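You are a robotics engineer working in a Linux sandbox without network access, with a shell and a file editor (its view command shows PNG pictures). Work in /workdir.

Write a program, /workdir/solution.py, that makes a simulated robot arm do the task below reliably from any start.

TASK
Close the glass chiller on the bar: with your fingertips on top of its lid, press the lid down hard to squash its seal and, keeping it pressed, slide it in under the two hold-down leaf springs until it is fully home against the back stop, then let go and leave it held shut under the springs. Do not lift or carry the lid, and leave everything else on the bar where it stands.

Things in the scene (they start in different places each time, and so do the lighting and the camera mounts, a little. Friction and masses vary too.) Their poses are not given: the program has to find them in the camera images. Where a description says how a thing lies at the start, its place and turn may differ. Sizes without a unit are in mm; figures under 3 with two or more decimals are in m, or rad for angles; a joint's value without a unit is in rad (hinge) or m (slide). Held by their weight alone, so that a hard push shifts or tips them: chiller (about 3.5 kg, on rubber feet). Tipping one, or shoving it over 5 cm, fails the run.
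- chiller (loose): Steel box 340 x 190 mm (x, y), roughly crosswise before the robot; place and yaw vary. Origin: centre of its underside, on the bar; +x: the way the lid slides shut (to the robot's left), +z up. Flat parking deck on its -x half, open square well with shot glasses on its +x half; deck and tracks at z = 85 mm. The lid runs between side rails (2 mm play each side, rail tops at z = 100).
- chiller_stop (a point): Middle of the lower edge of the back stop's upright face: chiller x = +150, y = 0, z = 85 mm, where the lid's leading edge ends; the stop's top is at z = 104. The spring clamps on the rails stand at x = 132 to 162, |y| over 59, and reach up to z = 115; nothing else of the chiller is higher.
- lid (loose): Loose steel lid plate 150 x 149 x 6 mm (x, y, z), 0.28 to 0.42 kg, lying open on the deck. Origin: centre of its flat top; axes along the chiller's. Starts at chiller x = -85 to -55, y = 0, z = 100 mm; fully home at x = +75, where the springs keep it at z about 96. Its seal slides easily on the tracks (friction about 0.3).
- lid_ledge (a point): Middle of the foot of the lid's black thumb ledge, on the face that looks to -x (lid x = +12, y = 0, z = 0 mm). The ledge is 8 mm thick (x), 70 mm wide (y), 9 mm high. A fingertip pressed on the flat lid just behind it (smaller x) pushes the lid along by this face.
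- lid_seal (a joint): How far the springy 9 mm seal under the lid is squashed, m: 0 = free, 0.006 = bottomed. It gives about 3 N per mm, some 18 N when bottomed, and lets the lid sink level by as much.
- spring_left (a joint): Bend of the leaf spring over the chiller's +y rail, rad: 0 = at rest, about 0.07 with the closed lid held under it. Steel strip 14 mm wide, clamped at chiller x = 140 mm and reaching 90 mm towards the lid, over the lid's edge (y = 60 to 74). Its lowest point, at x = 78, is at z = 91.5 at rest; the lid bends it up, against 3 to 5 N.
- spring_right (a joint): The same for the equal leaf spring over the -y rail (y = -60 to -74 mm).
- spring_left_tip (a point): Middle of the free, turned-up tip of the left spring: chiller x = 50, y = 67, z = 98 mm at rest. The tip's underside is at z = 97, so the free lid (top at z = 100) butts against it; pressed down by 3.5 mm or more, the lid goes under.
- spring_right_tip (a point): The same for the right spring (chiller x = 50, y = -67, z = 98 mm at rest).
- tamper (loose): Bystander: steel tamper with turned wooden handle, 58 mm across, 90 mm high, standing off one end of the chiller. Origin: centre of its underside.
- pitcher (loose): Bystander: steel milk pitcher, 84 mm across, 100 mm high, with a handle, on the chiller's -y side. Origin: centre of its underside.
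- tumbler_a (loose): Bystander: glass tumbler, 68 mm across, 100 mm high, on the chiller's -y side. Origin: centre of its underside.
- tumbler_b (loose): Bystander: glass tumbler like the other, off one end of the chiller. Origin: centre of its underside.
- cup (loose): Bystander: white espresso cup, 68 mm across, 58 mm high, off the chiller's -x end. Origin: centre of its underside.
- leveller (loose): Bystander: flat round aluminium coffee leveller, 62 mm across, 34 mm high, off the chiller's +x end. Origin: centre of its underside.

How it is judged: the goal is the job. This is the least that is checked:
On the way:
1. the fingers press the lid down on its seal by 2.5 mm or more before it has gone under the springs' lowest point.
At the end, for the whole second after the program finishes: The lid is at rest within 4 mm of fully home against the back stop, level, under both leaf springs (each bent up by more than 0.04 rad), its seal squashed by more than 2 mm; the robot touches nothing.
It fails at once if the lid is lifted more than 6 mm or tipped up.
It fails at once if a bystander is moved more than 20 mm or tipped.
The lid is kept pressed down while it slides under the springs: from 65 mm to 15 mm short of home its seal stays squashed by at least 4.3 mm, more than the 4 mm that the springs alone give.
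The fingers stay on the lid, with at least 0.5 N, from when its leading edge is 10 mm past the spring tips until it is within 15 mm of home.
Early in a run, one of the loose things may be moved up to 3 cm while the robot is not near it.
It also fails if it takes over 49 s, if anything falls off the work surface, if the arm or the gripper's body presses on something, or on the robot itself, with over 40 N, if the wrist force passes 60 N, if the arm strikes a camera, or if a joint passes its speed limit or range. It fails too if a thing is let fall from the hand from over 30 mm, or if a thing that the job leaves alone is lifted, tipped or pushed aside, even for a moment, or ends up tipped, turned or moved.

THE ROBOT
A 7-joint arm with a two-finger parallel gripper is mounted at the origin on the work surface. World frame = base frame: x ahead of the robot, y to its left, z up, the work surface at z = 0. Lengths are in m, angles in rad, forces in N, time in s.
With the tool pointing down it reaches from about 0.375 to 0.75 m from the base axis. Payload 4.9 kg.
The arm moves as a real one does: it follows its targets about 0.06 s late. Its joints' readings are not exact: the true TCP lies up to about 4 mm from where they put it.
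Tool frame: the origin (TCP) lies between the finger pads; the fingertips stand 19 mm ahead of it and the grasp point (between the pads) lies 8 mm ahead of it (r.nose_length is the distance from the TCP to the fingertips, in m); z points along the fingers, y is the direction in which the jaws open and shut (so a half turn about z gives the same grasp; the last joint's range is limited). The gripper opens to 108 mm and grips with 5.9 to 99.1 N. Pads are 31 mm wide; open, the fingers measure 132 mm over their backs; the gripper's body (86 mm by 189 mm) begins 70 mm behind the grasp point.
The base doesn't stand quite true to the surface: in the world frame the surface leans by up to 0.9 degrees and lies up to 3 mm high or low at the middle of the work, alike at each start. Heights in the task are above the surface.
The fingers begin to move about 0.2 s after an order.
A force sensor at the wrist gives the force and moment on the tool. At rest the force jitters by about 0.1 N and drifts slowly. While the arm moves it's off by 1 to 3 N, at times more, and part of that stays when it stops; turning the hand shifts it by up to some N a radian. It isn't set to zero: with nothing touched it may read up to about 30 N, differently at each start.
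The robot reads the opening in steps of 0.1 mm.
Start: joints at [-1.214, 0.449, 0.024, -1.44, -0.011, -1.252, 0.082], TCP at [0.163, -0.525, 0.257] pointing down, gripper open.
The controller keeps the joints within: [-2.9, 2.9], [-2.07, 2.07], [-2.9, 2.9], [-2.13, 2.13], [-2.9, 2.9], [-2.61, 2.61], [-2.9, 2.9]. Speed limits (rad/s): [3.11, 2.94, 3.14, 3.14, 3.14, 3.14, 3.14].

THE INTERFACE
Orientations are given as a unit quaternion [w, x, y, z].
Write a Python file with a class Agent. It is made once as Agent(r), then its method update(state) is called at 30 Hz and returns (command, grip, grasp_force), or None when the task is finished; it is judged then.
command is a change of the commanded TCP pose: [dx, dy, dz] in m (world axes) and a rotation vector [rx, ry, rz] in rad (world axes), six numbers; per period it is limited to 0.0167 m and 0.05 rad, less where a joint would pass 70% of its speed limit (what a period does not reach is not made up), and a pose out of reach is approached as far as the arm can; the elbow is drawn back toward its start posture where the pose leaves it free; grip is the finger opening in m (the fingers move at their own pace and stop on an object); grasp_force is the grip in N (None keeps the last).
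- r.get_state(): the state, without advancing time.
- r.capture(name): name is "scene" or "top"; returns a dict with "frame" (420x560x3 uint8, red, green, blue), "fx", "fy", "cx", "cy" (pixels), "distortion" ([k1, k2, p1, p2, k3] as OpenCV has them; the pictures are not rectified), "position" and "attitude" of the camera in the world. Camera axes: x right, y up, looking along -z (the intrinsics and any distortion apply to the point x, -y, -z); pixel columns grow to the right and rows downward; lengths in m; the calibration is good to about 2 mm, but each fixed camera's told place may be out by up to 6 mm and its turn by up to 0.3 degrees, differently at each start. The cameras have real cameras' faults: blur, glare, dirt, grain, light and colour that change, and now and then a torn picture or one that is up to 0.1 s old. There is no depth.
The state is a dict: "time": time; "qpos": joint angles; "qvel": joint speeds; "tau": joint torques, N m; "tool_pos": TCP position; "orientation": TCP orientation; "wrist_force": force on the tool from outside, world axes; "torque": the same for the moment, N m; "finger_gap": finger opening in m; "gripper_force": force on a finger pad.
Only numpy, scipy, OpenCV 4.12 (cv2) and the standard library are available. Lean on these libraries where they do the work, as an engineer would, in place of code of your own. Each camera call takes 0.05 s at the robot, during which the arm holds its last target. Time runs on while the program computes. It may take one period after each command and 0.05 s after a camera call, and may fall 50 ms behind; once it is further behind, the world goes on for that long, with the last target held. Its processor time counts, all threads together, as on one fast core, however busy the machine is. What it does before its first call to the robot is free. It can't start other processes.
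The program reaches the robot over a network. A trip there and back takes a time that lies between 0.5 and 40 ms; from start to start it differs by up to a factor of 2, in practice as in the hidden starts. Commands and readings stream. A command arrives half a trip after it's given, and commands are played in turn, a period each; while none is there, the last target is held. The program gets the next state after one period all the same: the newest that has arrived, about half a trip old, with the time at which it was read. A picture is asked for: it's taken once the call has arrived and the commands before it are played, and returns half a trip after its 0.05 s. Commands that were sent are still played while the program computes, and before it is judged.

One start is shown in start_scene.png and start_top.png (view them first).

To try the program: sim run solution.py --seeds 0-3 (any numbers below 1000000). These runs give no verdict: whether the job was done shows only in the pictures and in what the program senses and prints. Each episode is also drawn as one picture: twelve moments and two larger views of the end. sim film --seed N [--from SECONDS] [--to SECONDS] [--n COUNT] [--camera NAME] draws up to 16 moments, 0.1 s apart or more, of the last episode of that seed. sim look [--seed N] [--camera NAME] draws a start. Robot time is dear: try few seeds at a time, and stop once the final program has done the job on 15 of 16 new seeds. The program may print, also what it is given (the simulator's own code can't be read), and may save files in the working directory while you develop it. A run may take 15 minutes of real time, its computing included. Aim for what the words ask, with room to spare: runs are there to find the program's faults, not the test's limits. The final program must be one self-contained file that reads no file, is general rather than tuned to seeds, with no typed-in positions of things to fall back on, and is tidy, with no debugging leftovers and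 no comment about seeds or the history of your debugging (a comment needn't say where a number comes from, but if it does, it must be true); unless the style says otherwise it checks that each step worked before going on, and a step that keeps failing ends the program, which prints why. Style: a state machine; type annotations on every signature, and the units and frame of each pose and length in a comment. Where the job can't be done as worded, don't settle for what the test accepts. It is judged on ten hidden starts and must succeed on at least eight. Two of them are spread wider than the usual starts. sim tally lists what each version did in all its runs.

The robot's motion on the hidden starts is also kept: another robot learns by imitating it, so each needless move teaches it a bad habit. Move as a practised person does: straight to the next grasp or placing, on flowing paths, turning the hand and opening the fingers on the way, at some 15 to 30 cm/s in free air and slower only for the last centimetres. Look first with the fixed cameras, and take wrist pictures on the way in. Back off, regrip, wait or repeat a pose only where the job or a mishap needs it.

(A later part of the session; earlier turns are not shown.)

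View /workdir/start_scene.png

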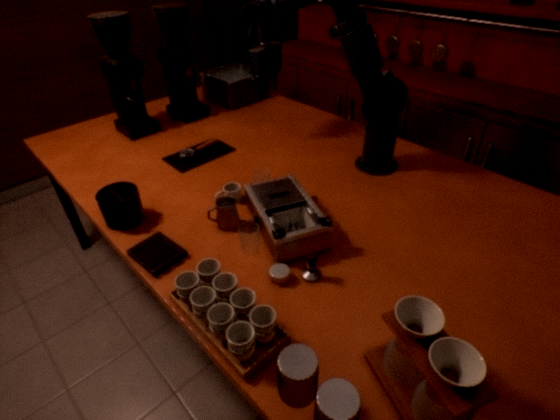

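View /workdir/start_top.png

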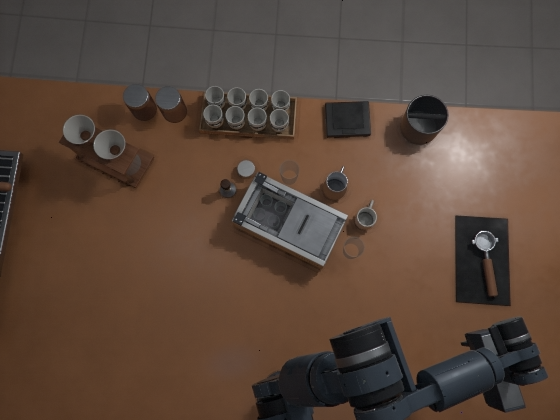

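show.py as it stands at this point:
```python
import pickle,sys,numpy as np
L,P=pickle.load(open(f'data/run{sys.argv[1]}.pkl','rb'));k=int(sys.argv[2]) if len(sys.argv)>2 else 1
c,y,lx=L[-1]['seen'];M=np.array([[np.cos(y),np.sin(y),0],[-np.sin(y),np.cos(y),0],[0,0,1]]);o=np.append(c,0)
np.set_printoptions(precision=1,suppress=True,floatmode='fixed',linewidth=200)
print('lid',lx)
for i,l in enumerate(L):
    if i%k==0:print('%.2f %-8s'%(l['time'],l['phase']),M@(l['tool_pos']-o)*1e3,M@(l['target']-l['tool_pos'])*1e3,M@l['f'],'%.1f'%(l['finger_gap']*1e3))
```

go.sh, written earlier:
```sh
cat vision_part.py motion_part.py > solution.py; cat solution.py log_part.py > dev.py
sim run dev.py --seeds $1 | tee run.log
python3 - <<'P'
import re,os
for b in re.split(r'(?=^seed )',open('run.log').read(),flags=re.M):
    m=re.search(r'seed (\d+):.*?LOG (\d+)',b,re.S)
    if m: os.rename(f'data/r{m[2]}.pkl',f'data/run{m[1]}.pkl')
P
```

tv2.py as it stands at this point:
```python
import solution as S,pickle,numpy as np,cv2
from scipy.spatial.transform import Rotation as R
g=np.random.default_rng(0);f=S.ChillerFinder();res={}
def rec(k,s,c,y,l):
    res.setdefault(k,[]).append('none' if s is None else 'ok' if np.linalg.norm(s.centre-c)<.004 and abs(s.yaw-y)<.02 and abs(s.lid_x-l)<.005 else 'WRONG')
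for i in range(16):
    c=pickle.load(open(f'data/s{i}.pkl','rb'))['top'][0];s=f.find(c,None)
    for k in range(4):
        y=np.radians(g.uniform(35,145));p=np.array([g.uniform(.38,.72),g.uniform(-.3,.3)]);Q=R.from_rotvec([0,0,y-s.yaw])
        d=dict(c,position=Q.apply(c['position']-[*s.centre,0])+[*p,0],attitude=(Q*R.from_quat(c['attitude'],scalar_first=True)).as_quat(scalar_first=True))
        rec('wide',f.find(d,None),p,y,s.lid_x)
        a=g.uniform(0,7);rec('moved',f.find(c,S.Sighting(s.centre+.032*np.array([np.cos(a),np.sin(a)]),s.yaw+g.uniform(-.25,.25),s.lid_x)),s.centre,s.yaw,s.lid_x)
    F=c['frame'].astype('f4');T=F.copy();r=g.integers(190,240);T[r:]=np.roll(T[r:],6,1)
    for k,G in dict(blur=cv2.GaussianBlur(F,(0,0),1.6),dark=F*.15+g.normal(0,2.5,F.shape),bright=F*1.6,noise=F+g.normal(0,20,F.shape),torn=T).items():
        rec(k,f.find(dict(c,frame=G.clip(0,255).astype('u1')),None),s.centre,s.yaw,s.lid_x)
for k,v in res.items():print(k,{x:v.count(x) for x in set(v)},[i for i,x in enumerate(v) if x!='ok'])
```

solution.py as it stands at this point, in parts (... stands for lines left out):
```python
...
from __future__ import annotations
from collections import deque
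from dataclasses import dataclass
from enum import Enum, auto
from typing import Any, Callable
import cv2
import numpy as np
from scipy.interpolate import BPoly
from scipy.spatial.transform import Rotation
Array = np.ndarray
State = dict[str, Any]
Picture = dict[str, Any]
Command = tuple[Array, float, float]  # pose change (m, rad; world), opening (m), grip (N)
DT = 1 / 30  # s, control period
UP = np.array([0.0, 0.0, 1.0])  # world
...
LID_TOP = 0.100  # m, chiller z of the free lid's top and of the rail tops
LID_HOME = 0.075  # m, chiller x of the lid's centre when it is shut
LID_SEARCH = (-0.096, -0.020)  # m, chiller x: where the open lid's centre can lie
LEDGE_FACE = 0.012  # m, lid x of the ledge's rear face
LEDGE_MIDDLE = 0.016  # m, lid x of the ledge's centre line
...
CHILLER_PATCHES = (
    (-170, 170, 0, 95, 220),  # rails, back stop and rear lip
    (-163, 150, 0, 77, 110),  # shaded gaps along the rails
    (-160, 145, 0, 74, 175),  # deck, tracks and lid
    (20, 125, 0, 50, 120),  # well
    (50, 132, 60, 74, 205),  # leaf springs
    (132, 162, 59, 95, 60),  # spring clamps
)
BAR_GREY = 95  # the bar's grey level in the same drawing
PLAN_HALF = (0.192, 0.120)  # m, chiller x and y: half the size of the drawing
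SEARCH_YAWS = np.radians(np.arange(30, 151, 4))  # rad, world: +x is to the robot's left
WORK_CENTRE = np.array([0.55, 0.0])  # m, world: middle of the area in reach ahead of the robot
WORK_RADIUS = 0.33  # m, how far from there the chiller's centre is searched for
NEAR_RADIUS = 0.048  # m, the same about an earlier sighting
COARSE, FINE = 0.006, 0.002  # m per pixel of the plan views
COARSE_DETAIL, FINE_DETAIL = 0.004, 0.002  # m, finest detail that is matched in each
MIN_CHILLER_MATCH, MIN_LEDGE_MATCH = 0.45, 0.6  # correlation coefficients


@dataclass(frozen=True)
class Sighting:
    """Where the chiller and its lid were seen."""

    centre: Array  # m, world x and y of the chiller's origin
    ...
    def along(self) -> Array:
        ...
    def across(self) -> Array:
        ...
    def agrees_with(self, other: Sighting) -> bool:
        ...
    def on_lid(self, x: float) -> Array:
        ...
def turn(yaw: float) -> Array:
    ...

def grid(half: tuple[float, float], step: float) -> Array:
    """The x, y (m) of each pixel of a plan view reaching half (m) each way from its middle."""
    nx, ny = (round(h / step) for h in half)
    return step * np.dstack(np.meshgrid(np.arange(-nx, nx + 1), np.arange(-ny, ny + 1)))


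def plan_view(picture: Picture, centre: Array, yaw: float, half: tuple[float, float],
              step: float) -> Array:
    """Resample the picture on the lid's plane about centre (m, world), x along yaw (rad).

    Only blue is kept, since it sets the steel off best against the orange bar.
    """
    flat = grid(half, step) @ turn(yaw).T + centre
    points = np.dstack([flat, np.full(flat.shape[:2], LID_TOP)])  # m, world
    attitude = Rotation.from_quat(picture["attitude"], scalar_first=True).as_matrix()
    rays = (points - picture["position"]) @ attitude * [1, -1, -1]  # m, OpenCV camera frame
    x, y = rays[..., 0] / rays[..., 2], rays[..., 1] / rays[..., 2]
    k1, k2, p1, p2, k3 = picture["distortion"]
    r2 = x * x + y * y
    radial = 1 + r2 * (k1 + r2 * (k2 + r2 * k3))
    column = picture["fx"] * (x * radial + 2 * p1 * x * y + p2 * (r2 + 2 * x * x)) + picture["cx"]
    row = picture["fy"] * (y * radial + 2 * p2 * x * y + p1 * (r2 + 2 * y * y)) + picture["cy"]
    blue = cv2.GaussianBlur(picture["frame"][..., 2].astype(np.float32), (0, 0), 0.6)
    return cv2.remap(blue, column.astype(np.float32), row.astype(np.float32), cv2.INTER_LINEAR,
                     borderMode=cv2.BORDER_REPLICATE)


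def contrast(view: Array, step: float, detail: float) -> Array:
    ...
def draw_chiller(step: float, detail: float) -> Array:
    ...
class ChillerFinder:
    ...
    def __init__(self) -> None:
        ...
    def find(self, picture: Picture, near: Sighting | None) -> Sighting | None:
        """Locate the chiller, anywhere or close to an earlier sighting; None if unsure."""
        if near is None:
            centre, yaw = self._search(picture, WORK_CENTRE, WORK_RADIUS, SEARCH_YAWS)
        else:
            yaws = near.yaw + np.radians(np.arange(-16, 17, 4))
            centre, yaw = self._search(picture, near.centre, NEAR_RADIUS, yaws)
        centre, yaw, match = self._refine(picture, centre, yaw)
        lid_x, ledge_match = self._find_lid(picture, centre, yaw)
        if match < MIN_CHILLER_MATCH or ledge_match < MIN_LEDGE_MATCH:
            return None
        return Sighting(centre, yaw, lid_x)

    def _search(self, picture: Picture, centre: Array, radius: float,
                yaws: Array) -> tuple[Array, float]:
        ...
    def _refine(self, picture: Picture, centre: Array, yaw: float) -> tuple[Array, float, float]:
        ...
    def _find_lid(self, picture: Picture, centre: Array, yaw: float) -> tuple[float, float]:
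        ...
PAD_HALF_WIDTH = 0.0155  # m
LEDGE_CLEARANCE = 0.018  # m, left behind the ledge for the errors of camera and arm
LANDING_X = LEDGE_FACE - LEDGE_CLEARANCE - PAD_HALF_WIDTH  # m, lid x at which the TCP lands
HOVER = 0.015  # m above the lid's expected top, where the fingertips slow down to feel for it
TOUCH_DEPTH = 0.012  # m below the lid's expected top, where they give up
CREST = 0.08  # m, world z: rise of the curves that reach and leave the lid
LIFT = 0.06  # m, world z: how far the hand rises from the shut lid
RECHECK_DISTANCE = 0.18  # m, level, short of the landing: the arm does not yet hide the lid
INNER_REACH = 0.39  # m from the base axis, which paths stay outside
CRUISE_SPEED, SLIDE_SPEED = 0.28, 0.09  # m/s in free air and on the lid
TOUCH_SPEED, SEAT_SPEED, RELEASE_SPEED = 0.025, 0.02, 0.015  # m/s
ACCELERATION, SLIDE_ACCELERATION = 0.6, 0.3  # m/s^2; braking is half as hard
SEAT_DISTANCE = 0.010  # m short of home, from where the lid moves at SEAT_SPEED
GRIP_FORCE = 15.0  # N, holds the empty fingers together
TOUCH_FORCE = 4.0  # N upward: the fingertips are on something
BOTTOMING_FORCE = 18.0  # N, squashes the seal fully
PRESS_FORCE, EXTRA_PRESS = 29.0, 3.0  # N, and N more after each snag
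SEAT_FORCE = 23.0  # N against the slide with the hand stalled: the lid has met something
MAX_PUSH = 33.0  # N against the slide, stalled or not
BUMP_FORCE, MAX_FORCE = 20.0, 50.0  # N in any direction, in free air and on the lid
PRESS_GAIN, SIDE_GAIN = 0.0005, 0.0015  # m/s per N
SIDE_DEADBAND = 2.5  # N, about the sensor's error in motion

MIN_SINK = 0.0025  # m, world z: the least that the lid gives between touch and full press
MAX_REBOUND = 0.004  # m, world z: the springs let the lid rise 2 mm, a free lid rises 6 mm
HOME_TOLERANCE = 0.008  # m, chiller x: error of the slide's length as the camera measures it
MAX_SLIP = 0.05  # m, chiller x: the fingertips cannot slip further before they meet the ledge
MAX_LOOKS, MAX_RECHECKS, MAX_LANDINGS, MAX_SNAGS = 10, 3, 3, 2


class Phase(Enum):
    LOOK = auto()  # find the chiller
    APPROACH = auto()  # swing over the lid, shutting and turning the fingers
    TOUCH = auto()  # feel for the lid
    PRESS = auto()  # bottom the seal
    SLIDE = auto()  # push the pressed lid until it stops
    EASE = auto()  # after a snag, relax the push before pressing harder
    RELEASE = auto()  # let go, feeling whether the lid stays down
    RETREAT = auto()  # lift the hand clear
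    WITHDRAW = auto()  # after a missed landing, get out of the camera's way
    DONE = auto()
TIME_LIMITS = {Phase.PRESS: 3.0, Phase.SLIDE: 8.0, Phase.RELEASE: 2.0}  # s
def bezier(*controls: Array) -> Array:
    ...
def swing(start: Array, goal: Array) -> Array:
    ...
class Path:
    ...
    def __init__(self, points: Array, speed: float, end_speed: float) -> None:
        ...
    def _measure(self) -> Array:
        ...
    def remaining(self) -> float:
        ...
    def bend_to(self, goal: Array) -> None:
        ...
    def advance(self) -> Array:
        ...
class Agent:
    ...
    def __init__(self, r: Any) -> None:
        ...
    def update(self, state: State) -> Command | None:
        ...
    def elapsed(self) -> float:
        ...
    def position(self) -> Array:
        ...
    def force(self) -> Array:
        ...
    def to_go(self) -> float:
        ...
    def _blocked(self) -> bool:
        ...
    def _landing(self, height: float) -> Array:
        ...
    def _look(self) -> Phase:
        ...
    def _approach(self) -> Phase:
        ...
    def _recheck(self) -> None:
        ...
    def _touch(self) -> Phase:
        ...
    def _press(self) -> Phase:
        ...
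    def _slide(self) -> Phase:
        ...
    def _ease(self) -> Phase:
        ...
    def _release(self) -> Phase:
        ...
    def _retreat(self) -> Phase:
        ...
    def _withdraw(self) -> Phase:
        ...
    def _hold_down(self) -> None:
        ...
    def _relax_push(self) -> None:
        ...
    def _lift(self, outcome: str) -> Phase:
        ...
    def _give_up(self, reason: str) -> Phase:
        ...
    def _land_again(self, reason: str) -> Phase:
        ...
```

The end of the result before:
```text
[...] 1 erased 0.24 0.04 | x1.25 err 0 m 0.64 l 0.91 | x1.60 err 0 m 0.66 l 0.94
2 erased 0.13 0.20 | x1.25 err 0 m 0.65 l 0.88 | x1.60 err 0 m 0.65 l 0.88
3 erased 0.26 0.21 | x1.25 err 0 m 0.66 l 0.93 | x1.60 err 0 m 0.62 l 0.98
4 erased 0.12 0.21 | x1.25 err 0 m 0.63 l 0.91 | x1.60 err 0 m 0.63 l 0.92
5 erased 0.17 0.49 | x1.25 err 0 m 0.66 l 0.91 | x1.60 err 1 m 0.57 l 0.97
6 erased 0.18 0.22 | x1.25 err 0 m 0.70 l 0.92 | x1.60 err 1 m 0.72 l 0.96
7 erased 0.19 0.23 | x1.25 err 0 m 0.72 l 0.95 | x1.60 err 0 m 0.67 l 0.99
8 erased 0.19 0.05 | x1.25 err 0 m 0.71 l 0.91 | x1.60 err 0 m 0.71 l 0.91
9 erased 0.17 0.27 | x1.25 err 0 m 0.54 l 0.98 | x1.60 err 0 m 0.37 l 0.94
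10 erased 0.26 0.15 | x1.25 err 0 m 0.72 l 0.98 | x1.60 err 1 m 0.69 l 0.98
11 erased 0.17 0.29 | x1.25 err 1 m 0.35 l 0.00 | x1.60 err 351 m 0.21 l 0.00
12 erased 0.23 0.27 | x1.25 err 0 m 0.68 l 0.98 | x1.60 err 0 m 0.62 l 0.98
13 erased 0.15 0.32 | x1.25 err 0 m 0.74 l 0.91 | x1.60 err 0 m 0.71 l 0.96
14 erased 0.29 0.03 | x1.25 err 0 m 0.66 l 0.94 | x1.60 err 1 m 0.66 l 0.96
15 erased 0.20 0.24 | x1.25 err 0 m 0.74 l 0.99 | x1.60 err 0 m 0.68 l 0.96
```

```bash
cd /workdir; python3 - <<'E'
s=open('vision_part.py').read()
def rep(a,b):
    global s
    assert a in s,a
    s=s.replace(a,b)
rep('''    """Resample the picture on the lid's plane about centre (m, world), x along yaw (rad).

    Only blue is kept, since it sets the steel off best against the orange bar.
    """''','''    """Resample a one-colour picture on the lid's plane about centre (m, world), x along yaw."""''')
rep('''    blue = cv2.GaussianBlur(picture["frame"][..., 2].astype(np.float32), (0, 0), 0.6)
    return cv2.remap(blue, column.astype(np.float32), row.astype(np.float32), cv2.INTER_LINEAR,
                     borderMode=cv2.BORDER_REPLICATE)''','''    return cv2.remap(picture["frame"], column.astype(np.float32), row.astype(np.float32),
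                     cv2.INTER_LINEAR, borderMode=cv2.BORDER_REPLICATE)''')
rep('''None if unsure."""
''','''None if unsure."""
        for colour in COLOURS:
            frame = cv2.GaussianBlur(picture["frame"][..., colour].astype(np.float32), (0, 0), 0.6)
            seen = self._locate({**picture, "frame": frame}, near)
            if seen is not None:
                return seen
        return None

    def _locate(self, picture: Picture, near: Sighting | None) -> Sighting | None:
        """Locate the chiller in one colour of the picture."""
''')
rep("0.45, 0.6  # correlation coefficients\n","0.38, 0.6  # correlation coefficients\nCOLOURS = (2, 0)  # blue sets the steel off against the orange bar; red if glare washes blue out\n")
open('vision_part.py','w').write(s)
E
cat vision_part.py motion_part.py > solution.py; sed -i 's/bright=F\*1.6/bright=F*1.6,b125=F*1.25,b11=F*1.12/' tv2.py; python3 tv2.py; awk 'length>100' solution.py
```

```text
wide {'ok': 64} []
moved {'ok': 64} []
blur {'ok': 16} []
dark {'ok': 16} []
bright {'none': 2, 'ok': 14} [9, 11]
b125 {'none': 1, 'ok': 15} [11]
b11 {'none': 1, 'ok': 15} [11]
noise {'ok': 16} []
torn {'WRONG': 13, 'none': 3} [0, 1, 2, 3, 4, 5, 6, 7, 8, 9, 10, 11, 12, 13, 14, 15]
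```

```bash
cd /workdir; cat > tv4.py <<'E'
import solution as S,pickle,numpy as np,cv2
f=S.ChillerFinder()
for i,ks in((11,(1,1.05,1.12,1.25)),(9,(1,1.25,1.6)),(8,(1,)),(0,(1,))):
  c=pickle.load(open(f'data/s{i}.pkl','rb'))['top'][0];s=f.find(c,None)
  for k in ks:
    o=f'{i} x{k}'
    for ch in range(3):
        d=dict(c,frame=cv2.GaussianBlur((c['frame'][...,ch]*float(k)).clip(0,255).astype('f4'),(0,0),.6))
        p,y=f._search(d,S.WORK_CENTRE,S.WORK_RADIUS,S.SEARCH_YAWS);p,y,m=f._refine(d,p,y);l=f._find_lid(d,s.centre,s.yaw)
        o+=' | err %.0f m %.2f l %.2f'%(1e3*np.linalg.norm(p-s.centre),m,l[1])
    print(o)
E
python3 tv4.py
```

```text
11 x1 | err 1 m 0.50 l 0.98 | err 0 m 0.60 l 0.98 | err 0 m 0.67 l 0.97
11 x1.05 | err 1 m 0.40 l 0.97 | err 0 m 0.54 l 0.96 | err 0 m 0.64 l 0.94
11 x1.12 | err 2 m 0.33 l 0.95 | err 0 m 0.41 l 0.89 | err 1 m 0.59 l 0.57
11 x1.25 | err 535 m 0.33 l 0.66 | err 534 m 0.35 l 0.00 | err 1 m 0.35 l 0.00
9 x1 | err 0 m 0.46 l 0.94 | err 0 m 0.52 l 0.95 | err 0 m 0.59 l 0.95
9 x1.25 | err 0 m 0.31 l 0.97 | err 0 m 0.41 l 0.97 | err 0 m 0.54 l 0.97
9 x1.6 | err 414 m 0.16 l 0.95 | err 1 m 0.30 l 0.95 | err 0 m 0.37 l 0.94
8 x1 | err 0 m 0.65 l 0.91 | err 0 m 0.70 l 0.91 | err 0 m 0.72 l 0.91
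0 x1 | err 0 m 0.61 l 0.89 | err 0 m 0.66 l 0.89 | err 0 m 0.68 l 0.89
```

```bash
cd /workdir; python3 - <<'E'
s=open('vision_part.py').read()
def rep(a,b):
    global s
    assert a in s,a
    s=s.replace(a,b)
a=s.index('        for colour in COLOURS:');b=s.index('        if near is None:')
s=s[:a]+'''        blue = one_colour(picture, BLUE)  # sets the steel off best against the orange bar
        red = one_colour(picture, RED)  # keeps the ledge darkest under glare
'''+s[b:]
rep("self._search(picture, WORK","self._search(blue, WORK");rep("self._search(picture, near","self._search(blue, near")
rep("self._refine(picture, centre","self._refine(blue, centre");rep("self._find_lid(picture, centre","self._find_lid(red, centre")
a=s.index('COLOURS = ');b=s.index('\n',a)
s=s[:a]+'RED, BLUE = 0, 2  # channels of a frame'+s[b:]
rep('def plan_view(','''def one_colour(picture: Picture, channel: int) -> Picture:
    """The picture with only one colour channel, smoothed against grain."""
    frame = picture["frame"][..., channel].astype(np.float32)
    return {**picture, "frame": cv2.GaussianBlur(frame, (0, 0), 0.6)}


def plan_view(''')
open('vision_part.py','w').write(s)
E
cat vision_part.py motion_part.py > solution.py; python3 tv2.py && sim run solution.py --seeds 100-107
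```

```text
wide {'ok': 64} []
moved {'ok': 64} []
blur {'ok': 16} []
dark {'ok': 16} []
bright {'ok': 14, 'none': 2} [9, 11]
b125 {'ok': 15, 'none': 1} [11]
b11 {'ok': 16} []
noise {'ok': 16} []
torn {'WRONG': 13, 'none': 3} [0, 1, 2, 3, 4, 5, 6, 7, 8, 9, 10, 11, 12, 13, 14, 15]
seed 100: ran (9.13 s)
  peaks (forces smoothed over 0.04 s; joint_speed as a share of its limit): {'wrist_N': 37.25, 'joint_speed': 0.31}
  printed:
    Shut: met the stop after 131 mm (expected 131), and the lid stayed down (rose 1.5 mm).
seed 101: ran (9.37 s)
  peaks (forces smoothed over 0.04 s; joint_speed as a share of its limit): {'wrist_N': 32.47, 'joint_speed': 0.22}
  printed:
    Shut: met the stop after 152 mm (expected 153), and the lid stayed down (rose 1.2 mm).
seed 102: ran (9.27 s)
  peaks (forces smoothed over 0.04 s; joint_speed as a share of its limit): {'wrist_N': 39.03, 'joint_speed': 0.3}
  printed:
    Shut: met the stop after 140 mm (expected 137), and the lid stayed down (rose 1.4 mm).
seed 103: ran (9.17 s)
  peaks (forces smoothed over 0.04 s; joint_speed as a share of its limit): {'wrist_N': 34.2, 'joint_speed': 0.17}
  printed:
    Shut: met the stop after 135 mm (expected 135), and the lid stayed down (rose 1.4 mm).
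seed 104: ran (9.43 s)
  peaks (forces smoothed over 0.04 s; joint_speed as a share of its limit): {'wrist_N': 38.5, 'joint_speed': 0.31}
  printed:
    Shut: met the stop after 149 mm (expected 147), and the lid stayed down (rose 1.5 mm).
seed 105: ran (10.03 s)
  peaks (forces smoothed over 0.04 s; joint_speed as a share of its limit): {'wrist_N': 37.67, 'joint_speed': 0.24}
  printed:
    Shut: met the stop after 149 mm (expected 149), and the lid stayed down (rose 1.6 mm).
seed 106: ran (9.17 s)
  peaks (forces smoothed over 0.04 s; joint_speed as a share of its limit): {'wrist_N': 32.52, 'joint_speed': 0.23}
  printed:
    Shut: met the stop after 131 mm (expected 133), and the lid stayed down (rose 1.2 mm).
seed 107: ran (9.97 s)
  peaks (forces smoothed over 0.04 s; joint_speed as a share of its limit): {'wrist_N': 35.75, 'joint_speed': 0.21}
  printed:
    Shut: met the stop after 146 mm (expected 145), and the lid stayed down (rose 1.4 mm).
seed 100 drawn, picture: /workdir/pics/film_32_100.png
seed 101 drawn, picture: /workdir/pics/film_32_101.png
seed 102 drawn, picture: /workdir/pics/film_32_102.png
seed 103 drawn, picture: /workdir/pics/film_32_103.png
seed 104 drawn, picture: /workdir/pics/film_32_104.png
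seed 105 drawn, picture: /workdir/pics/film_32_105.png
seed 106 drawn, picture: /workdir/pics/film_32_106.png
seed 107 drawn, picture: /workdir/pics/film_32_107.png
8 run
```

```bash
cd /workdir; sim run solution.py --seeds 108-115 | grep -v -e drawn -e printed; python3 - <<'E'
import cv2,glob,numpy as np
T=[]
for s in range(100,116):
    a=cv2.imread(glob.glob(f'pics/film_*_{s}.png')[0])
    st=cv2.resize(a[70:160,90:210],(400,300),interpolation=cv2.INTER_CUBIC)
    en=cv2.resize(a[675+140:675+320,600+180:600+420],(400,300),interpolation=cv2.INTER_CUBIC)
    cv2.putText(st,str(s),(5,25),0,.8,(255,0,0),2);T.append(np.hstack([st,en]))
for k in(0,1):cv2.imwrite(f'pics/end{k}.png',np.vstack([np.hstack(T[i:i+2]) for i in range(8*k,8*k+8,2)]))
E
```

View /workdir/pics/end0.png

View /workdir/pics/end1.png

```text
seed 108: ran (9.87 s)
  peaks (forces smoothed over 0.04 s; joint_speed as a share of its limit): {'wrist_N': 39.52, 'joint_speed': 0.28}
    Shut: met the stop after 154 mm (expected 151), and the lid stayed down (rose 1.4 mm).
seed 109: ran (9.4 s)
  peaks (forces smoothed over 0.04 s; joint_speed as a share of its limit): {'wrist_N': 37.0, 'joint_speed': 0.27}
    Shut: met the stop after 143 mm (expected 141), and the lid stayed down (rose 1.6 mm).
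seed 110: ran (9.41 s)
  peaks (forces smoothed over 0.04 s; joint_speed as a share of its limit): {'wrist_N': 36.05, 'joint_speed': 0.24}
    Shut: met the stop after 153 mm (expected 153), and the lid stayed down (rose 1.2 mm).
seed 111: ran (11.3 s)
  peaks (forces smoothed over 0.04 s; joint_speed as a share of its limit): {'wrist_N': 37.39, 'joint_speed': 0.21}
    Stopped: the hand passed home without feeling the back stop.
seed 112: ran (8.9 s)
  peaks (forces smoothed over 0.04 s; joint_speed as a share of its limit): {'wrist_N': 39.79, 'joint_speed': 0.35}
    Shut: met the stop after 158 mm (expected 157), and the lid stayed down (rose 1.5 mm).
seed 113: ran (9.64 s)
  peaks (forces smoothed over 0.04 s; joint_speed as a share of its limit): {'wrist_N': 34.19, 'joint_speed': 0.21}
    Shut: met the stop after 147 mm (expected 147), and the lid stayed down (rose 1.1 mm).
seed 114: ran (11.2 s)
  peaks (forces smoothed over 0.04 s; joint_speed as a share of its limit): {'wrist_N': 36.26, 'joint_speed': 0.19}
    Stopped: the hand passed home without feeling the back stop.
seed 115: ran (9.87 s)
  peaks (forces smoothed over 0.04 s; joint_speed as a share of its limit): {'wrist_N': 33.24, 'joint_speed': 0.2}
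    Shut: met the stop after 161 mm (expected 159), and the lid stayed down (rose 1.3 mm).
8 run
```

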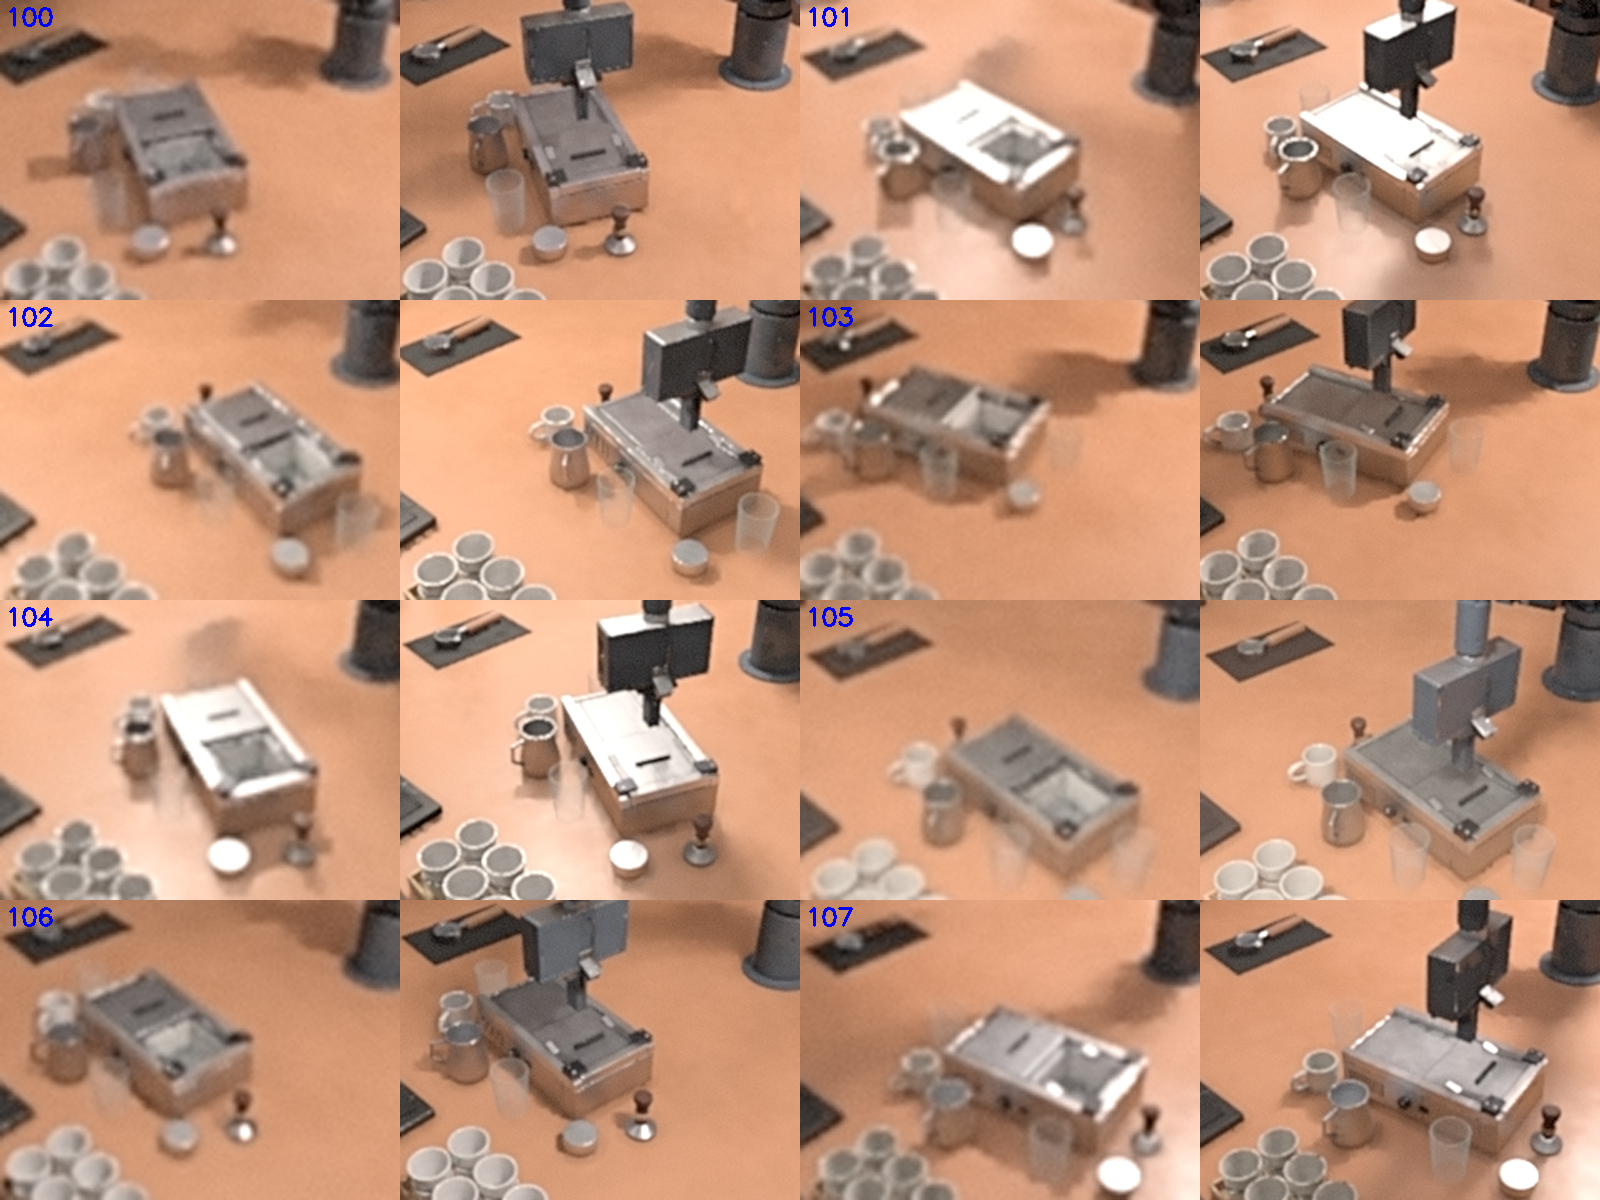

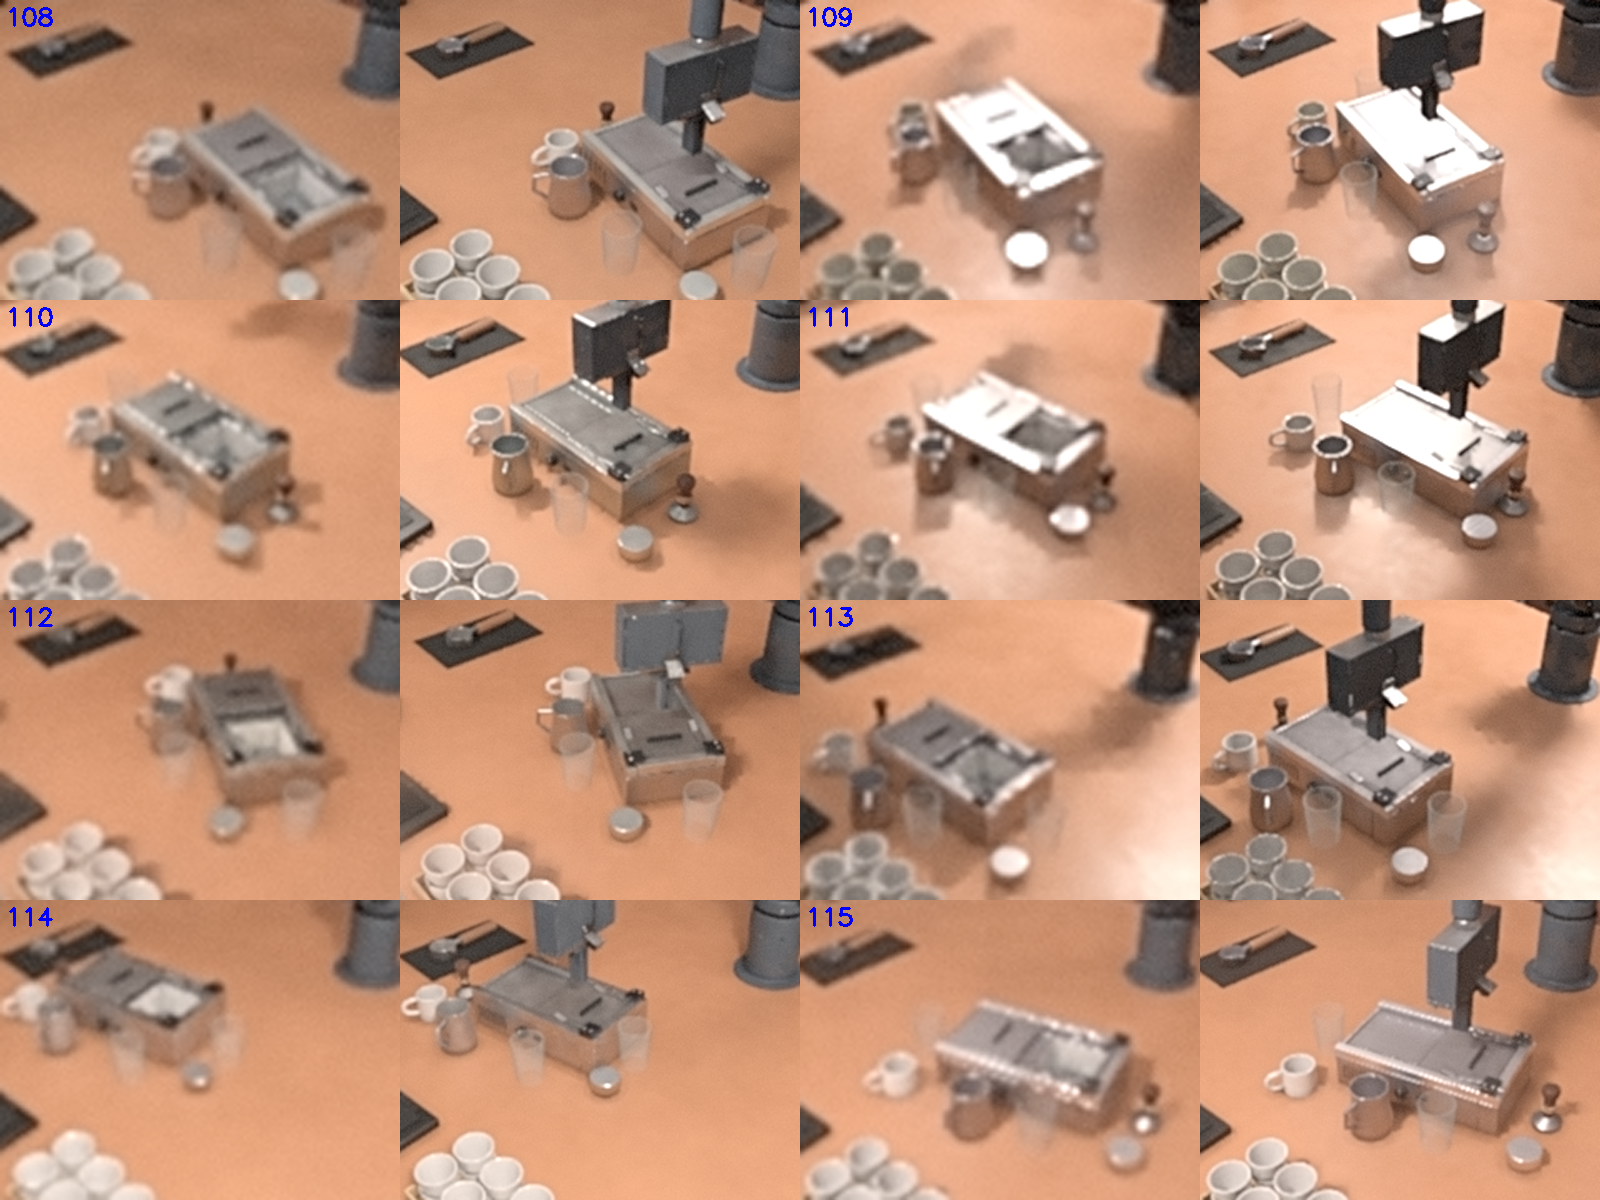

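```bash
cd /workdir; sed -i 's/^MAX_SLIP = 0.05 /MAX_SLIP = 0.012 /' motion_part.py; bash go.sh 111,114 | grep -v drawn; for s in 111 114; do python3 show.py $s | grep -A100 SLIDE | tail -n +25 | head -72; done
```

```text
seed 111: ran (10.34 s)
  peaks (forces smoothed over 0.04 s; joint_speed as a share of its limit): {'wrist_N': 37.39, 'joint_speed': 0.27}
  printed:
    see (array([532.7, -39.1]), np.float64(98.75), -62)
    see (array([532.8, -39. ]), np.float64(98.86), -62)
    Stopped: the hand passed home without feeling the back stop.
    LOG 1799221605992796052
seed 114: ran (10.24 s)
  peaks (forces smoothed over 0.04 s; joint_speed as a share of its limit): {'wrist_N': 35.4, 'joint_speed': 0.3}
  printed:
    see (array([ 557.2, -227.8]), np.float64(101.72), -70)
    see (array([ 557. , -227.7]), np.float64(101.65), -70)
    Stopped: the hand passed home without feeling the back stop.
    LOG 1799221607189244445
2 run
5.17 SLIDE    [-34.3  -0.9 114.7] [10.8  2.1 -2.9] [-6.3  0.9 28.6] 0.4
5.20 SLIDE    [-31.3  -0.9 114.7] [10.8  2.1 -2.9] [-7.5  0.1 28.5] 0.4
5.23 SLIDE    [-28.5  -0.9 114.7] [11.0  2.1 -2.9] [-9.4  0.9 27.6] 0.4
5.27 SLIDE    [-25.8  -0.9 114.7] [11.3  2.1 -3.0] [-10.0   0.4  26.8] 0.4
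5.30 SLIDE    [-23.0  -0.8 114.7] [11.5  2.1 -3.0] [-11.0   0.8  27.3] 0.4
5.33 SLIDE    [-20.3  -0.8 114.7] [11.8  2.0 -3.0] [-11.8   0.9  27.5] 0.4
5.37 SLIDE    [-17.7  -0.8 114.7] [12.2  2.0 -3.0] [-13.9   2.1  26.5] 0.4
5.40 SLIDE    [-14.8  -0.8 114.7] [12.3  2.0 -3.0] [-12.2   0.0  27.4] 0.4
5.43 SLIDE    [-11.9  -0.8 114.6] [12.4  2.0 -3.1] [-10.8   0.8  27.3] 0.4
5.47 SLIDE    [ -8.8  -0.8 114.6] [12.3  2.0 -3.1] [-11.4   0.8  27.8] 0.4
5.50 SLIDE    [ -5.8  -0.8 114.6] [12.3  2.0 -3.1] [-10.7   1.1  27.0] 0.4
5.53 SLIDE    [ -2.7  -0.8 114.6] [12.2  2.0 -3.1] [-11.5   0.8  28.2] 0.4
5.57 SLIDE    [  0.3  -0.9 114.6] [12.2  2.1 -3.1] [-11.7   0.3  29.0] 0.4
5.60 SLIDE    [  3.3  -0.9 114.6] [12.2  2.1 -3.0] [-11.9   0.5  28.6] 0.4
5.63 SLIDE    [  6.3  -0.9 114.6] [12.2  2.1 -3.0] [-12.0  -0.5  30.2] 0.4
5.67 SLIDE    [  9.4  -0.9 114.5] [12.1  2.1 -3.0] [-12.3  -1.4  29.6] 0.4
5.70 SLIDE    [ 12.4  -0.9 114.5] [12.1  2.1 -3.0] [-12.6   0.7  29.5] 0.4
5.73 SLIDE    [ 15.4  -0.9 114.5] [12.1  2.1 -3.0] [-11.7   0.8  28.3] 0.4
5.77 SLIDE    [ 18.4  -0.9 114.5] [12.0  2.1 -3.0] [-11.3  -0.2  28.5] 0.4
5.80 SLIDE    [ 21.5  -0.9 114.5] [11.8  2.1 -3.0] [-10.8   0.4  29.0] 0.4
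5.83 SLIDE    [ 24.5  -0.9 114.5] [11.3  2.1 -3.0] [-9.8  0.4 27.9] 0.4
5.87 SLIDE    [ 27.4  -0.9 114.5] [10.8  2.1 -3.0] [-10.1   0.7  28.4] 0.4
5.90 SLIDE    [ 30.2  -0.9 114.4] [10.2  2.1 -3.0] [-11.0   0.6  27.7] 0.4
5.93 SLIDE    [ 32.8  -0.9 114.4] [ 9.6  2.1 -3.0] [-11.3   1.2  27.7] 0.4
5.97 SLIDE    [ 35.2  -0.9 114.4] [ 8.9  2.2 -3.0] [-11.1   0.2  27.9] 0.4
6.00 SLIDE    [ 37.4  -1.0 114.4] [ 8.3  2.2 -3.0] [-10.9   0.5  28.3] 0.4
6.03 SLIDE    [ 39.3  -1.0 114.4] [ 7.7  2.2 -3.0] [-10.5   0.4  29.2] 0.4
6.07 SLIDE    [ 41.0  -1.0 114.4] [ 7.1  2.2 -2.9] [-11.5   1.0  29.6] 0.4
6.10 SLIDE    [ 42.4  -1.0 114.4] [ 6.5  2.2 -2.9] [-10.1   0.0  29.2] 0.4
6.13 SLIDE    [ 43.7  -1.0 114.4] [ 5.9  2.2 -2.9] [-10.2  -0.5  29.5] 0.4
6.17 SLIDE    [ 44.7  -1.0 114.4] [ 5.5  2.2 -2.9] [-10.2   0.1  29.2] 0.4
6.20 SLIDE    [ 45.5  -1.0 114.4] [ 5.4  2.2 -2.9] [-10.6   0.3  29.4] 0.4
6.23 SLIDE    [ 46.1  -1.0 114.4] [ 5.5  2.2 -2.9] [-10.1   0.4  29.4] 0.4
6.27 SLIDE    [ 46.7  -1.0 114.4] [ 5.6  2.2 -2.9] [-10.2   0.8  29.0] 0.4
6.30 SLIDE    [ 47.2  -1.0 114.4] [ 5.7  2.2 -2.9] [-10.3   0.4  28.8] 0.4
6.33 SLIDE    [ 47.8  -1.0 114.4] [ 5.8  2.2 -2.9] [-10.5   0.6  28.9] 0.4
6.37 SLIDE    [ 48.4  -1.0 114.4] [ 5.8  2.2 -2.9] [-10.3   0.4  29.2] 0.4
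6.40 SLIDE    [ 49.0  -1.0 114.3] [ 5.9  2.2 -2.9] [-10.2   0.5  29.2] 0.4
6.43 SLIDE    [ 49.7  -1.0 114.3] [ 5.9  2.2 -2.9] [-10.5   0.3  28.8] 0.4
6.47 SLIDE    [ 50.4  -1.0 114.3] [ 5.9  2.2 -2.9] [-10.5   0.2  29.0] 0.4
6.50 SLIDE    [ 51.0  -1.0 114.3] [ 5.9  2.2 -2.9] [-10.7   0.4  29.2] 0.4
6.53 SLIDE    [ 51.7  -1.0 114.3] [ 5.9  2.2 -2.9] [-10.4   0.2  28.9] 0.4
6.57 SLIDE    [ 52.4  -1.0 114.3] [ 5.9  2.2 -2.9] [-10.2  -0.0  28.9] 0.4
6.60 SLIDE    [ 53.0  -1.0 114.3] [ 5.9  2.2 -2.9] [-10.5   0.0  28.5] 0.4
6.63 SLIDE    [ 53.6  -1.0 114.3] [ 6.0  2.2 -2.9] [-15.0  -0.3  27.9] 0.4
6.67 SLIDE    [ 53.8  -1.1 114.4] [ 6.5  2.3 -3.0] [-18.1  -0.4  25.9] 0.4
6.70 SLIDE    [ 53.8  -1.1 114.4] [ 7.1  2.3 -3.1] [-19.9  -1.2  24.7] 0.4
6.73 SLIDE    [ 53.8  -1.1 114.4] [ 7.7  2.3 -3.2] [-20.7  -1.7  24.2] 0.4
6.77 SLIDE    [ 54.0  -1.1 114.4] [ 8.3  2.3 -3.3] [-21.6  -1.4  24.1] 0.4
6.80 SLIDE    [ 54.3  -1.0 114.4] [ 8.6  2.2 -3.3] [-20.9  -1.5  24.8] 0.4
6.83 SLIDE    [ 54.9  -1.0 114.4] [ 8.7  2.2 -3.3] [-20.6  -1.0  26.2] 0.4
6.87 SLIDE    [ 55.4  -1.0 114.4] [ 8.8  2.2 -3.4] [-21.1  -0.7  27.4] 0.4
6.90 SLIDE    [ 56.1  -1.0 114.4] [ 8.9  2.2 -3.4] [-20.8  -0.2  28.1] 0.4
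6.93 SLIDE    [ 56.6  -1.0 114.4] [ 8.9  2.2 -3.4] [-20.9  -0.5  28.5] 0.4
6.97 SLIDE    [ 57.2  -1.0 114.4] [ 9.0  2.2 -3.4] [-21.1  -0.5  29.0] 0.4
7.00 SLIDE    [ 57.8  -1.0 114.4] [ 9.1  2.2 -3.4] [-22.0  -0.3  28.8] 0.4
7.03 SLIDE    [ 58.4  -1.0 114.3] [ 9.2  2.2 -3.4] [-21.5  -0.3  29.1] 0.4
7.07 SLIDE    [ 59.0  -1.0 114.3] [ 9.2  2.2 -3.3] [-21.6  -0.5  29.4] 0.4
7.10 SLIDE    [ 59.7  -1.0 114.3] [ 9.3  2.2 -3.3] [-21.7  -0.5  29.3] 0.4
7.13 SLIDE    [ 60.3  -1.0 114.3] [ 9.3  2.2 -3.3] [-21.8  -0.3  29.5] 0.4
7.17 SLIDE    [ 60.9  -1.0 114.3] [ 9.3  2.2 -3.3] [-22.1   0.0  29.8] 0.4
7.20 SLIDE    [ 61.6  -1.0 114.3] [ 9.3  2.2 -3.3] [-22.0   0.4  29.3] 0.4
7.23 SLIDE    [ 62.3  -1.0 114.3] [ 9.3  2.2 -3.3] [-21.9   0.4  29.3] 0.4
7.27 SLIDE    [ 62.9  -1.0 114.3] [ 9.3  2.2 -3.3] [-21.8   0.4  29.8] 0.4
7.30 SLIDE    [ 63.6  -1.0 114.3] [ 9.3  2.2 -3.3] [-21.7  -0.5  29.4] 0.4
7.33 SLIDE    [ 64.3  -1.0 114.3] [ 9.3  2.2 -3.3] [-21.9  -0.2  28.8] 0.4
7.37 SLIDE    [ 65.0  -1.0 114.3] [ 9.2  2.2 -3.3] [-21.6   0.2  29.3] 0.4
7.40 RETREAT  [ 65.7  -1.0 114.3] [ 8.6  2.2 -3.3] [-21.8   0.1  29.0] 0.4
7.43 RETREAT  [ 66.4  -1.0 114.3] [ 7.9  2.2 -2.1] [-21.3  -0.1  29.4] 0.4
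7.47 RETREAT  [ 66.9  -1.0 114.3] [ 7.4  2.2 -0.3] [-20.6   0.7  29.1] 0.4
7.50 RETREAT  [ 67.4  -0.9 114.5] [6.9 2.1 2.1] [-17.3  -2.4  17.0] 0.4
7.53 RETREAT  [ 68.7  -0.4 114.8] [5.5 1.6 4.9] [-6.2 -2.3  5.8] 0.4
4.97 SLIDE    [-43.2  -0.8 115.6] [11.7  1.3 -3.7] [-5.9 -0.9 27.8] 0.4
5.00 SLIDE    [-40.2  -0.8 115.6] [11.7  1.3 -3.7] [-5.8 -0.6 27.7] 0.4
5.03 SLIDE    [-37.2  -0.9 115.6] [11.7  1.3 -3.7] [-5.5 -1.0 28.0] 0.4
5.07 SLIDE    [-34.2  -0.9 115.6] [11.7  1.3 -3.7] [-6.8  0.2 28.1] 0.4
5.10 SLIDE    [-31.5  -0.9 115.6] [12.0  1.4 -3.7] [-9.6  0.9 27.6] 0.4
5.13 SLIDE    [-28.9  -0.9 115.6] [12.4  1.4 -3.8] [-10.0   0.2  26.3] 0.4
5.17 SLIDE    [-26.1  -0.9 115.6] [12.6  1.3 -3.8] [-10.3  -0.5  26.3] 0.4
5.20 SLIDE    [-23.4  -0.8 115.6] [12.9  1.3 -3.8] [-10.4  -0.8  25.9] 0.4
5.23 SLIDE    [-20.9  -0.8 115.6] [13.4  1.3 -3.9] [-12.0   0.2  24.4] 0.4
5.27 SLIDE    [-18.0  -0.8 115.5] [13.5  1.2 -3.9] [-11.1   0.0  26.7] 0.4
5.30 SLIDE    [-15.0  -0.8 115.5] [13.5  1.2 -3.9] [-11.8  -0.4  28.0] 0.4
5.33 SLIDE    [-12.0  -0.8 115.5] [13.5  1.3 -3.9] [-11.2  -0.5  27.8] 0.4
5.37 SLIDE    [ -9.0  -0.8 115.5] [13.5  1.3 -3.9] [-10.4   0.4  28.3] 0.4
5.40 SLIDE    [ -6.0  -0.9 115.5] [13.5  1.3 -3.9] [-10.9  -0.2  28.1] 0.4
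5.43 SLIDE    [ -2.9  -0.9 115.5] [13.4  1.4 -3.9] [-11.0  -0.2  27.8] 0.4
5.47 SLIDE    [  0.1  -0.9 115.4] [13.4  1.4 -3.9] [-10.5  -0.1  27.9] 0.4
5.50 SLIDE    [  3.1  -1.0 115.4] [13.4  1.4 -3.9] [-10.7   0.6  29.0] 0.4
5.53 SLIDE    [  6.1  -1.0 115.4] [13.4  1.5 -3.9] [-11.0  -0.6  28.7] 0.4
5.57 SLIDE    [  9.1  -1.0 115.4] [13.4  1.5 -3.9] [-10.2   0.1  28.5] 0.4
5.60 SLIDE    [ 12.1  -1.0 115.4] [13.4  1.5 -3.9] [-10.2   0.9  29.0] 0.4
5.63 SLIDE    [ 15.1  -1.0 115.4] [13.4  1.5 -3.8] [-11.2   1.2  30.0] 0.4
5.67 SLIDE    [ 18.2  -1.1 115.3] [13.3  1.5 -3.8] [-10.4   0.5  29.8] 0.4
5.70 SLIDE    [ 21.2  -1.1 115.3] [13.1  1.5 -3.8] [-12.2  -0.5  28.9] 0.4
5.73 SLIDE    [ 24.2  -1.1 115.3] [12.7  1.6 -3.8] [-11.7  -0.8  28.5] 0.4
5.77 SLIDE    [ 27.2  -1.1 115.3] [12.1  1.6 -3.8] [-10.8  -0.8  28.2] 0.4
5.80 SLIDE    [ 30.0  -1.1 115.3] [11.5  1.6 -3.8] [-11.9   0.1  28.8] 0.4
5.83 SLIDE    [ 32.6  -1.2 115.3] [10.8  1.6 -3.8] [-11.4   0.7  28.2] 0.4
5.87 SLIDE    [ 35.1  -1.2 115.3] [10.2  1.7 -3.8] [-11.7   0.2  28.2] 0.4
5.90 SLIDE    [ 37.3  -1.2 115.3] [ 9.5  1.7 -3.8] [-11.6  -0.2  29.0] 0.4
5.93 SLIDE    [ 39.2  -1.3 115.2] [ 8.9  1.7 -3.8] [-10.6   0.0  29.1] 0.4
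5.97 SLIDE    [ 40.9  -1.3 115.2] [ 8.3  1.7 -3.8] [-10.7   0.5  28.7] 0.4
6.00 SLIDE    [ 42.4  -1.3 115.2] [ 7.6  1.8 -3.8] [-10.0  -0.2  28.4] 0.4
6.03 SLIDE    [ 43.6  -1.3 115.2] [ 7.1  1.8 -3.8] [-9.6 -0.9 28.8] 0.4
6.07 SLIDE    [ 44.7  -1.3 115.2] [ 6.7  1.8 -3.7] [-9.1 -0.0 29.2] 0.4
6.10 SLIDE    [ 45.4  -1.3 115.2] [ 6.6  1.8 -3.7] [-9.7 -0.1 29.4] 0.4
6.13 SLIDE    [ 46.0  -1.4 115.2] [ 6.7  1.8 -3.7] [-10.0   0.1  28.9] 0.4
6.17 SLIDE    [ 46.6  -1.4 115.2] [ 6.8  1.8 -3.7] [-10.4   0.4  29.3] 0.4
6.20 SLIDE    [ 47.1  -1.4 115.2] [ 6.9  1.8 -3.7] [-9.9  0.0 29.6] 0.4
6.23 SLIDE    [ 47.7  -1.4 115.2] [ 7.0  1.8 -3.7] [-10.1   0.0  29.1] 0.4
6.27 SLIDE    [ 48.3  -1.3 115.2] [ 7.1  1.8 -3.7] [-10.5  -0.4  30.2] 0.4
6.30 SLIDE    [ 48.9  -1.3 115.2] [ 7.1  1.8 -3.7] [-9.9 -0.4 29.7] 0.4
6.33 SLIDE    [ 49.6  -1.3 115.2] [ 7.1  1.8 -3.7] [-10.0  -0.0  29.3] 0.4
6.37 SLIDE    [ 50.1  -1.4 115.2] [ 7.2  1.8 -3.7] [-14.2  -0.5  27.5] 0.4
6.40 SLIDE    [ 50.3  -1.5 115.2] [ 7.7  1.9 -3.8] [-16.6   0.1  25.5] 0.4
6.43 SLIDE    [ 50.4  -1.5 115.3] [ 8.3  2.0 -3.9] [-18.2  -0.8  24.9] 0.4
6.47 SLIDE    [ 50.5  -1.5 115.3] [ 8.8  2.0 -4.0] [-19.9  -0.9  25.0] 0.4
6.50 SLIDE    [ 50.6  -1.5 115.3] [ 9.4  2.0 -4.1] [-22.0  -1.0  24.4] 0.4
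6.53 SLIDE    [ 50.8  -1.5 115.3] [ 9.9  2.0 -4.1] [-21.0  -1.4  24.8] 0.4
6.57 SLIDE    [ 51.2  -1.5 115.3] [10.1  2.0 -4.2] [-21.5  -1.4  26.1] 0.4
6.60 SLIDE    [ 51.8  -1.5 115.3] [10.3  1.9 -4.2] [-21.2  -1.1  26.8] 0.4
6.63 SLIDE    [ 52.4  -1.5 115.2] [10.3  1.9 -4.2] [-20.9  -0.7  26.8] 0.4
6.67 SLIDE    [ 53.0  -1.5 115.2] [10.4  1.9 -4.2] [-20.3   0.1  26.7] 0.4
6.70 SLIDE    [ 53.6  -1.5 115.2] [10.4  1.9 -4.3] [-21.0  -0.3  27.4] 0.4
6.73 SLIDE    [ 54.3  -1.5 115.2] [10.4  1.9 -4.3] [-21.0  -0.5  27.5] 0.4
6.77 SLIDE    [ 54.9  -1.4 115.2] [10.5  1.9 -4.3] [-21.5  -0.8  27.7] 0.4
6.80 SLIDE    [ 55.5  -1.4 115.2] [10.5  1.9 -4.3] [-20.8  -0.3  27.8] 0.4
6.83 SLIDE    [ 56.2  -1.4 115.2] [10.5  1.9 -4.3] [-21.2  -0.6  27.9] 0.4
6.87 SLIDE    [ 56.8  -1.4 115.2] [10.5  1.9 -4.3] [-21.2  -0.1  28.1] 0.4
6.90 SLIDE    [ 57.5  -1.4 115.2] [10.6  1.9 -4.3] [-21.4  -0.4  28.9] 0.4
6.93 SLIDE    [ 58.1  -1.4 115.2] [10.6  1.9 -4.3] [-22.1  -0.2  28.3] 0.4
6.97 SLIDE    [ 58.8  -1.4 115.2] [10.6  1.9 -4.4] [-22.0  -0.3  28.3] 0.4
7.00 SLIDE    [ 59.4  -1.4 115.2] [10.6  1.9 -4.4] [-21.9  -0.3  28.5] 0.4
7.03 SLIDE    [ 60.1  -1.4 115.2] [10.6  1.9 -4.4] [-21.3  -0.5  28.9] 0.4
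7.07 SLIDE    [ 60.7  -1.4 115.2] [10.6  1.9 -4.4] [-21.7   0.1  29.1] 0.4
7.10 SLIDE    [ 61.4  -1.4 115.2] [10.6  1.9 -4.4] [-21.6  -0.2  29.0] 0.4
7.13 SLIDE    [ 62.1  -1.4 115.2] [10.6  1.9 -4.4] [-21.2  -0.2  29.0] 0.4
7.17 SLIDE    [ 62.7  -1.4 115.2] [10.6  1.9 -4.3] [-21.1  -0.3  28.9] 0.4
7.20 SLIDE    [ 63.4  -1.4 115.2] [10.6  1.9 -4.3] [-21.6  -0.4  29.1] 0.4
7.23 SLIDE    [ 64.1  -1.4 115.2] [10.6  1.9 -4.3] [-21.6  -1.0  29.1] 0.4
7.27 SLIDE    [ 64.8  -1.4 115.2] [10.6  1.9 -4.3] [-21.6  -0.8  29.1] 0.4
7.30 RETREAT  [ 65.4  -1.4 115.2] [ 9.9  1.9 -4.3] [-21.0  -0.8  29.0] 0.4
7.33 RETREAT  [ 66.1  -1.4 115.2] [ 9.3  1.9 -3.2] [-20.0  -0.8  28.4] 0.4
```

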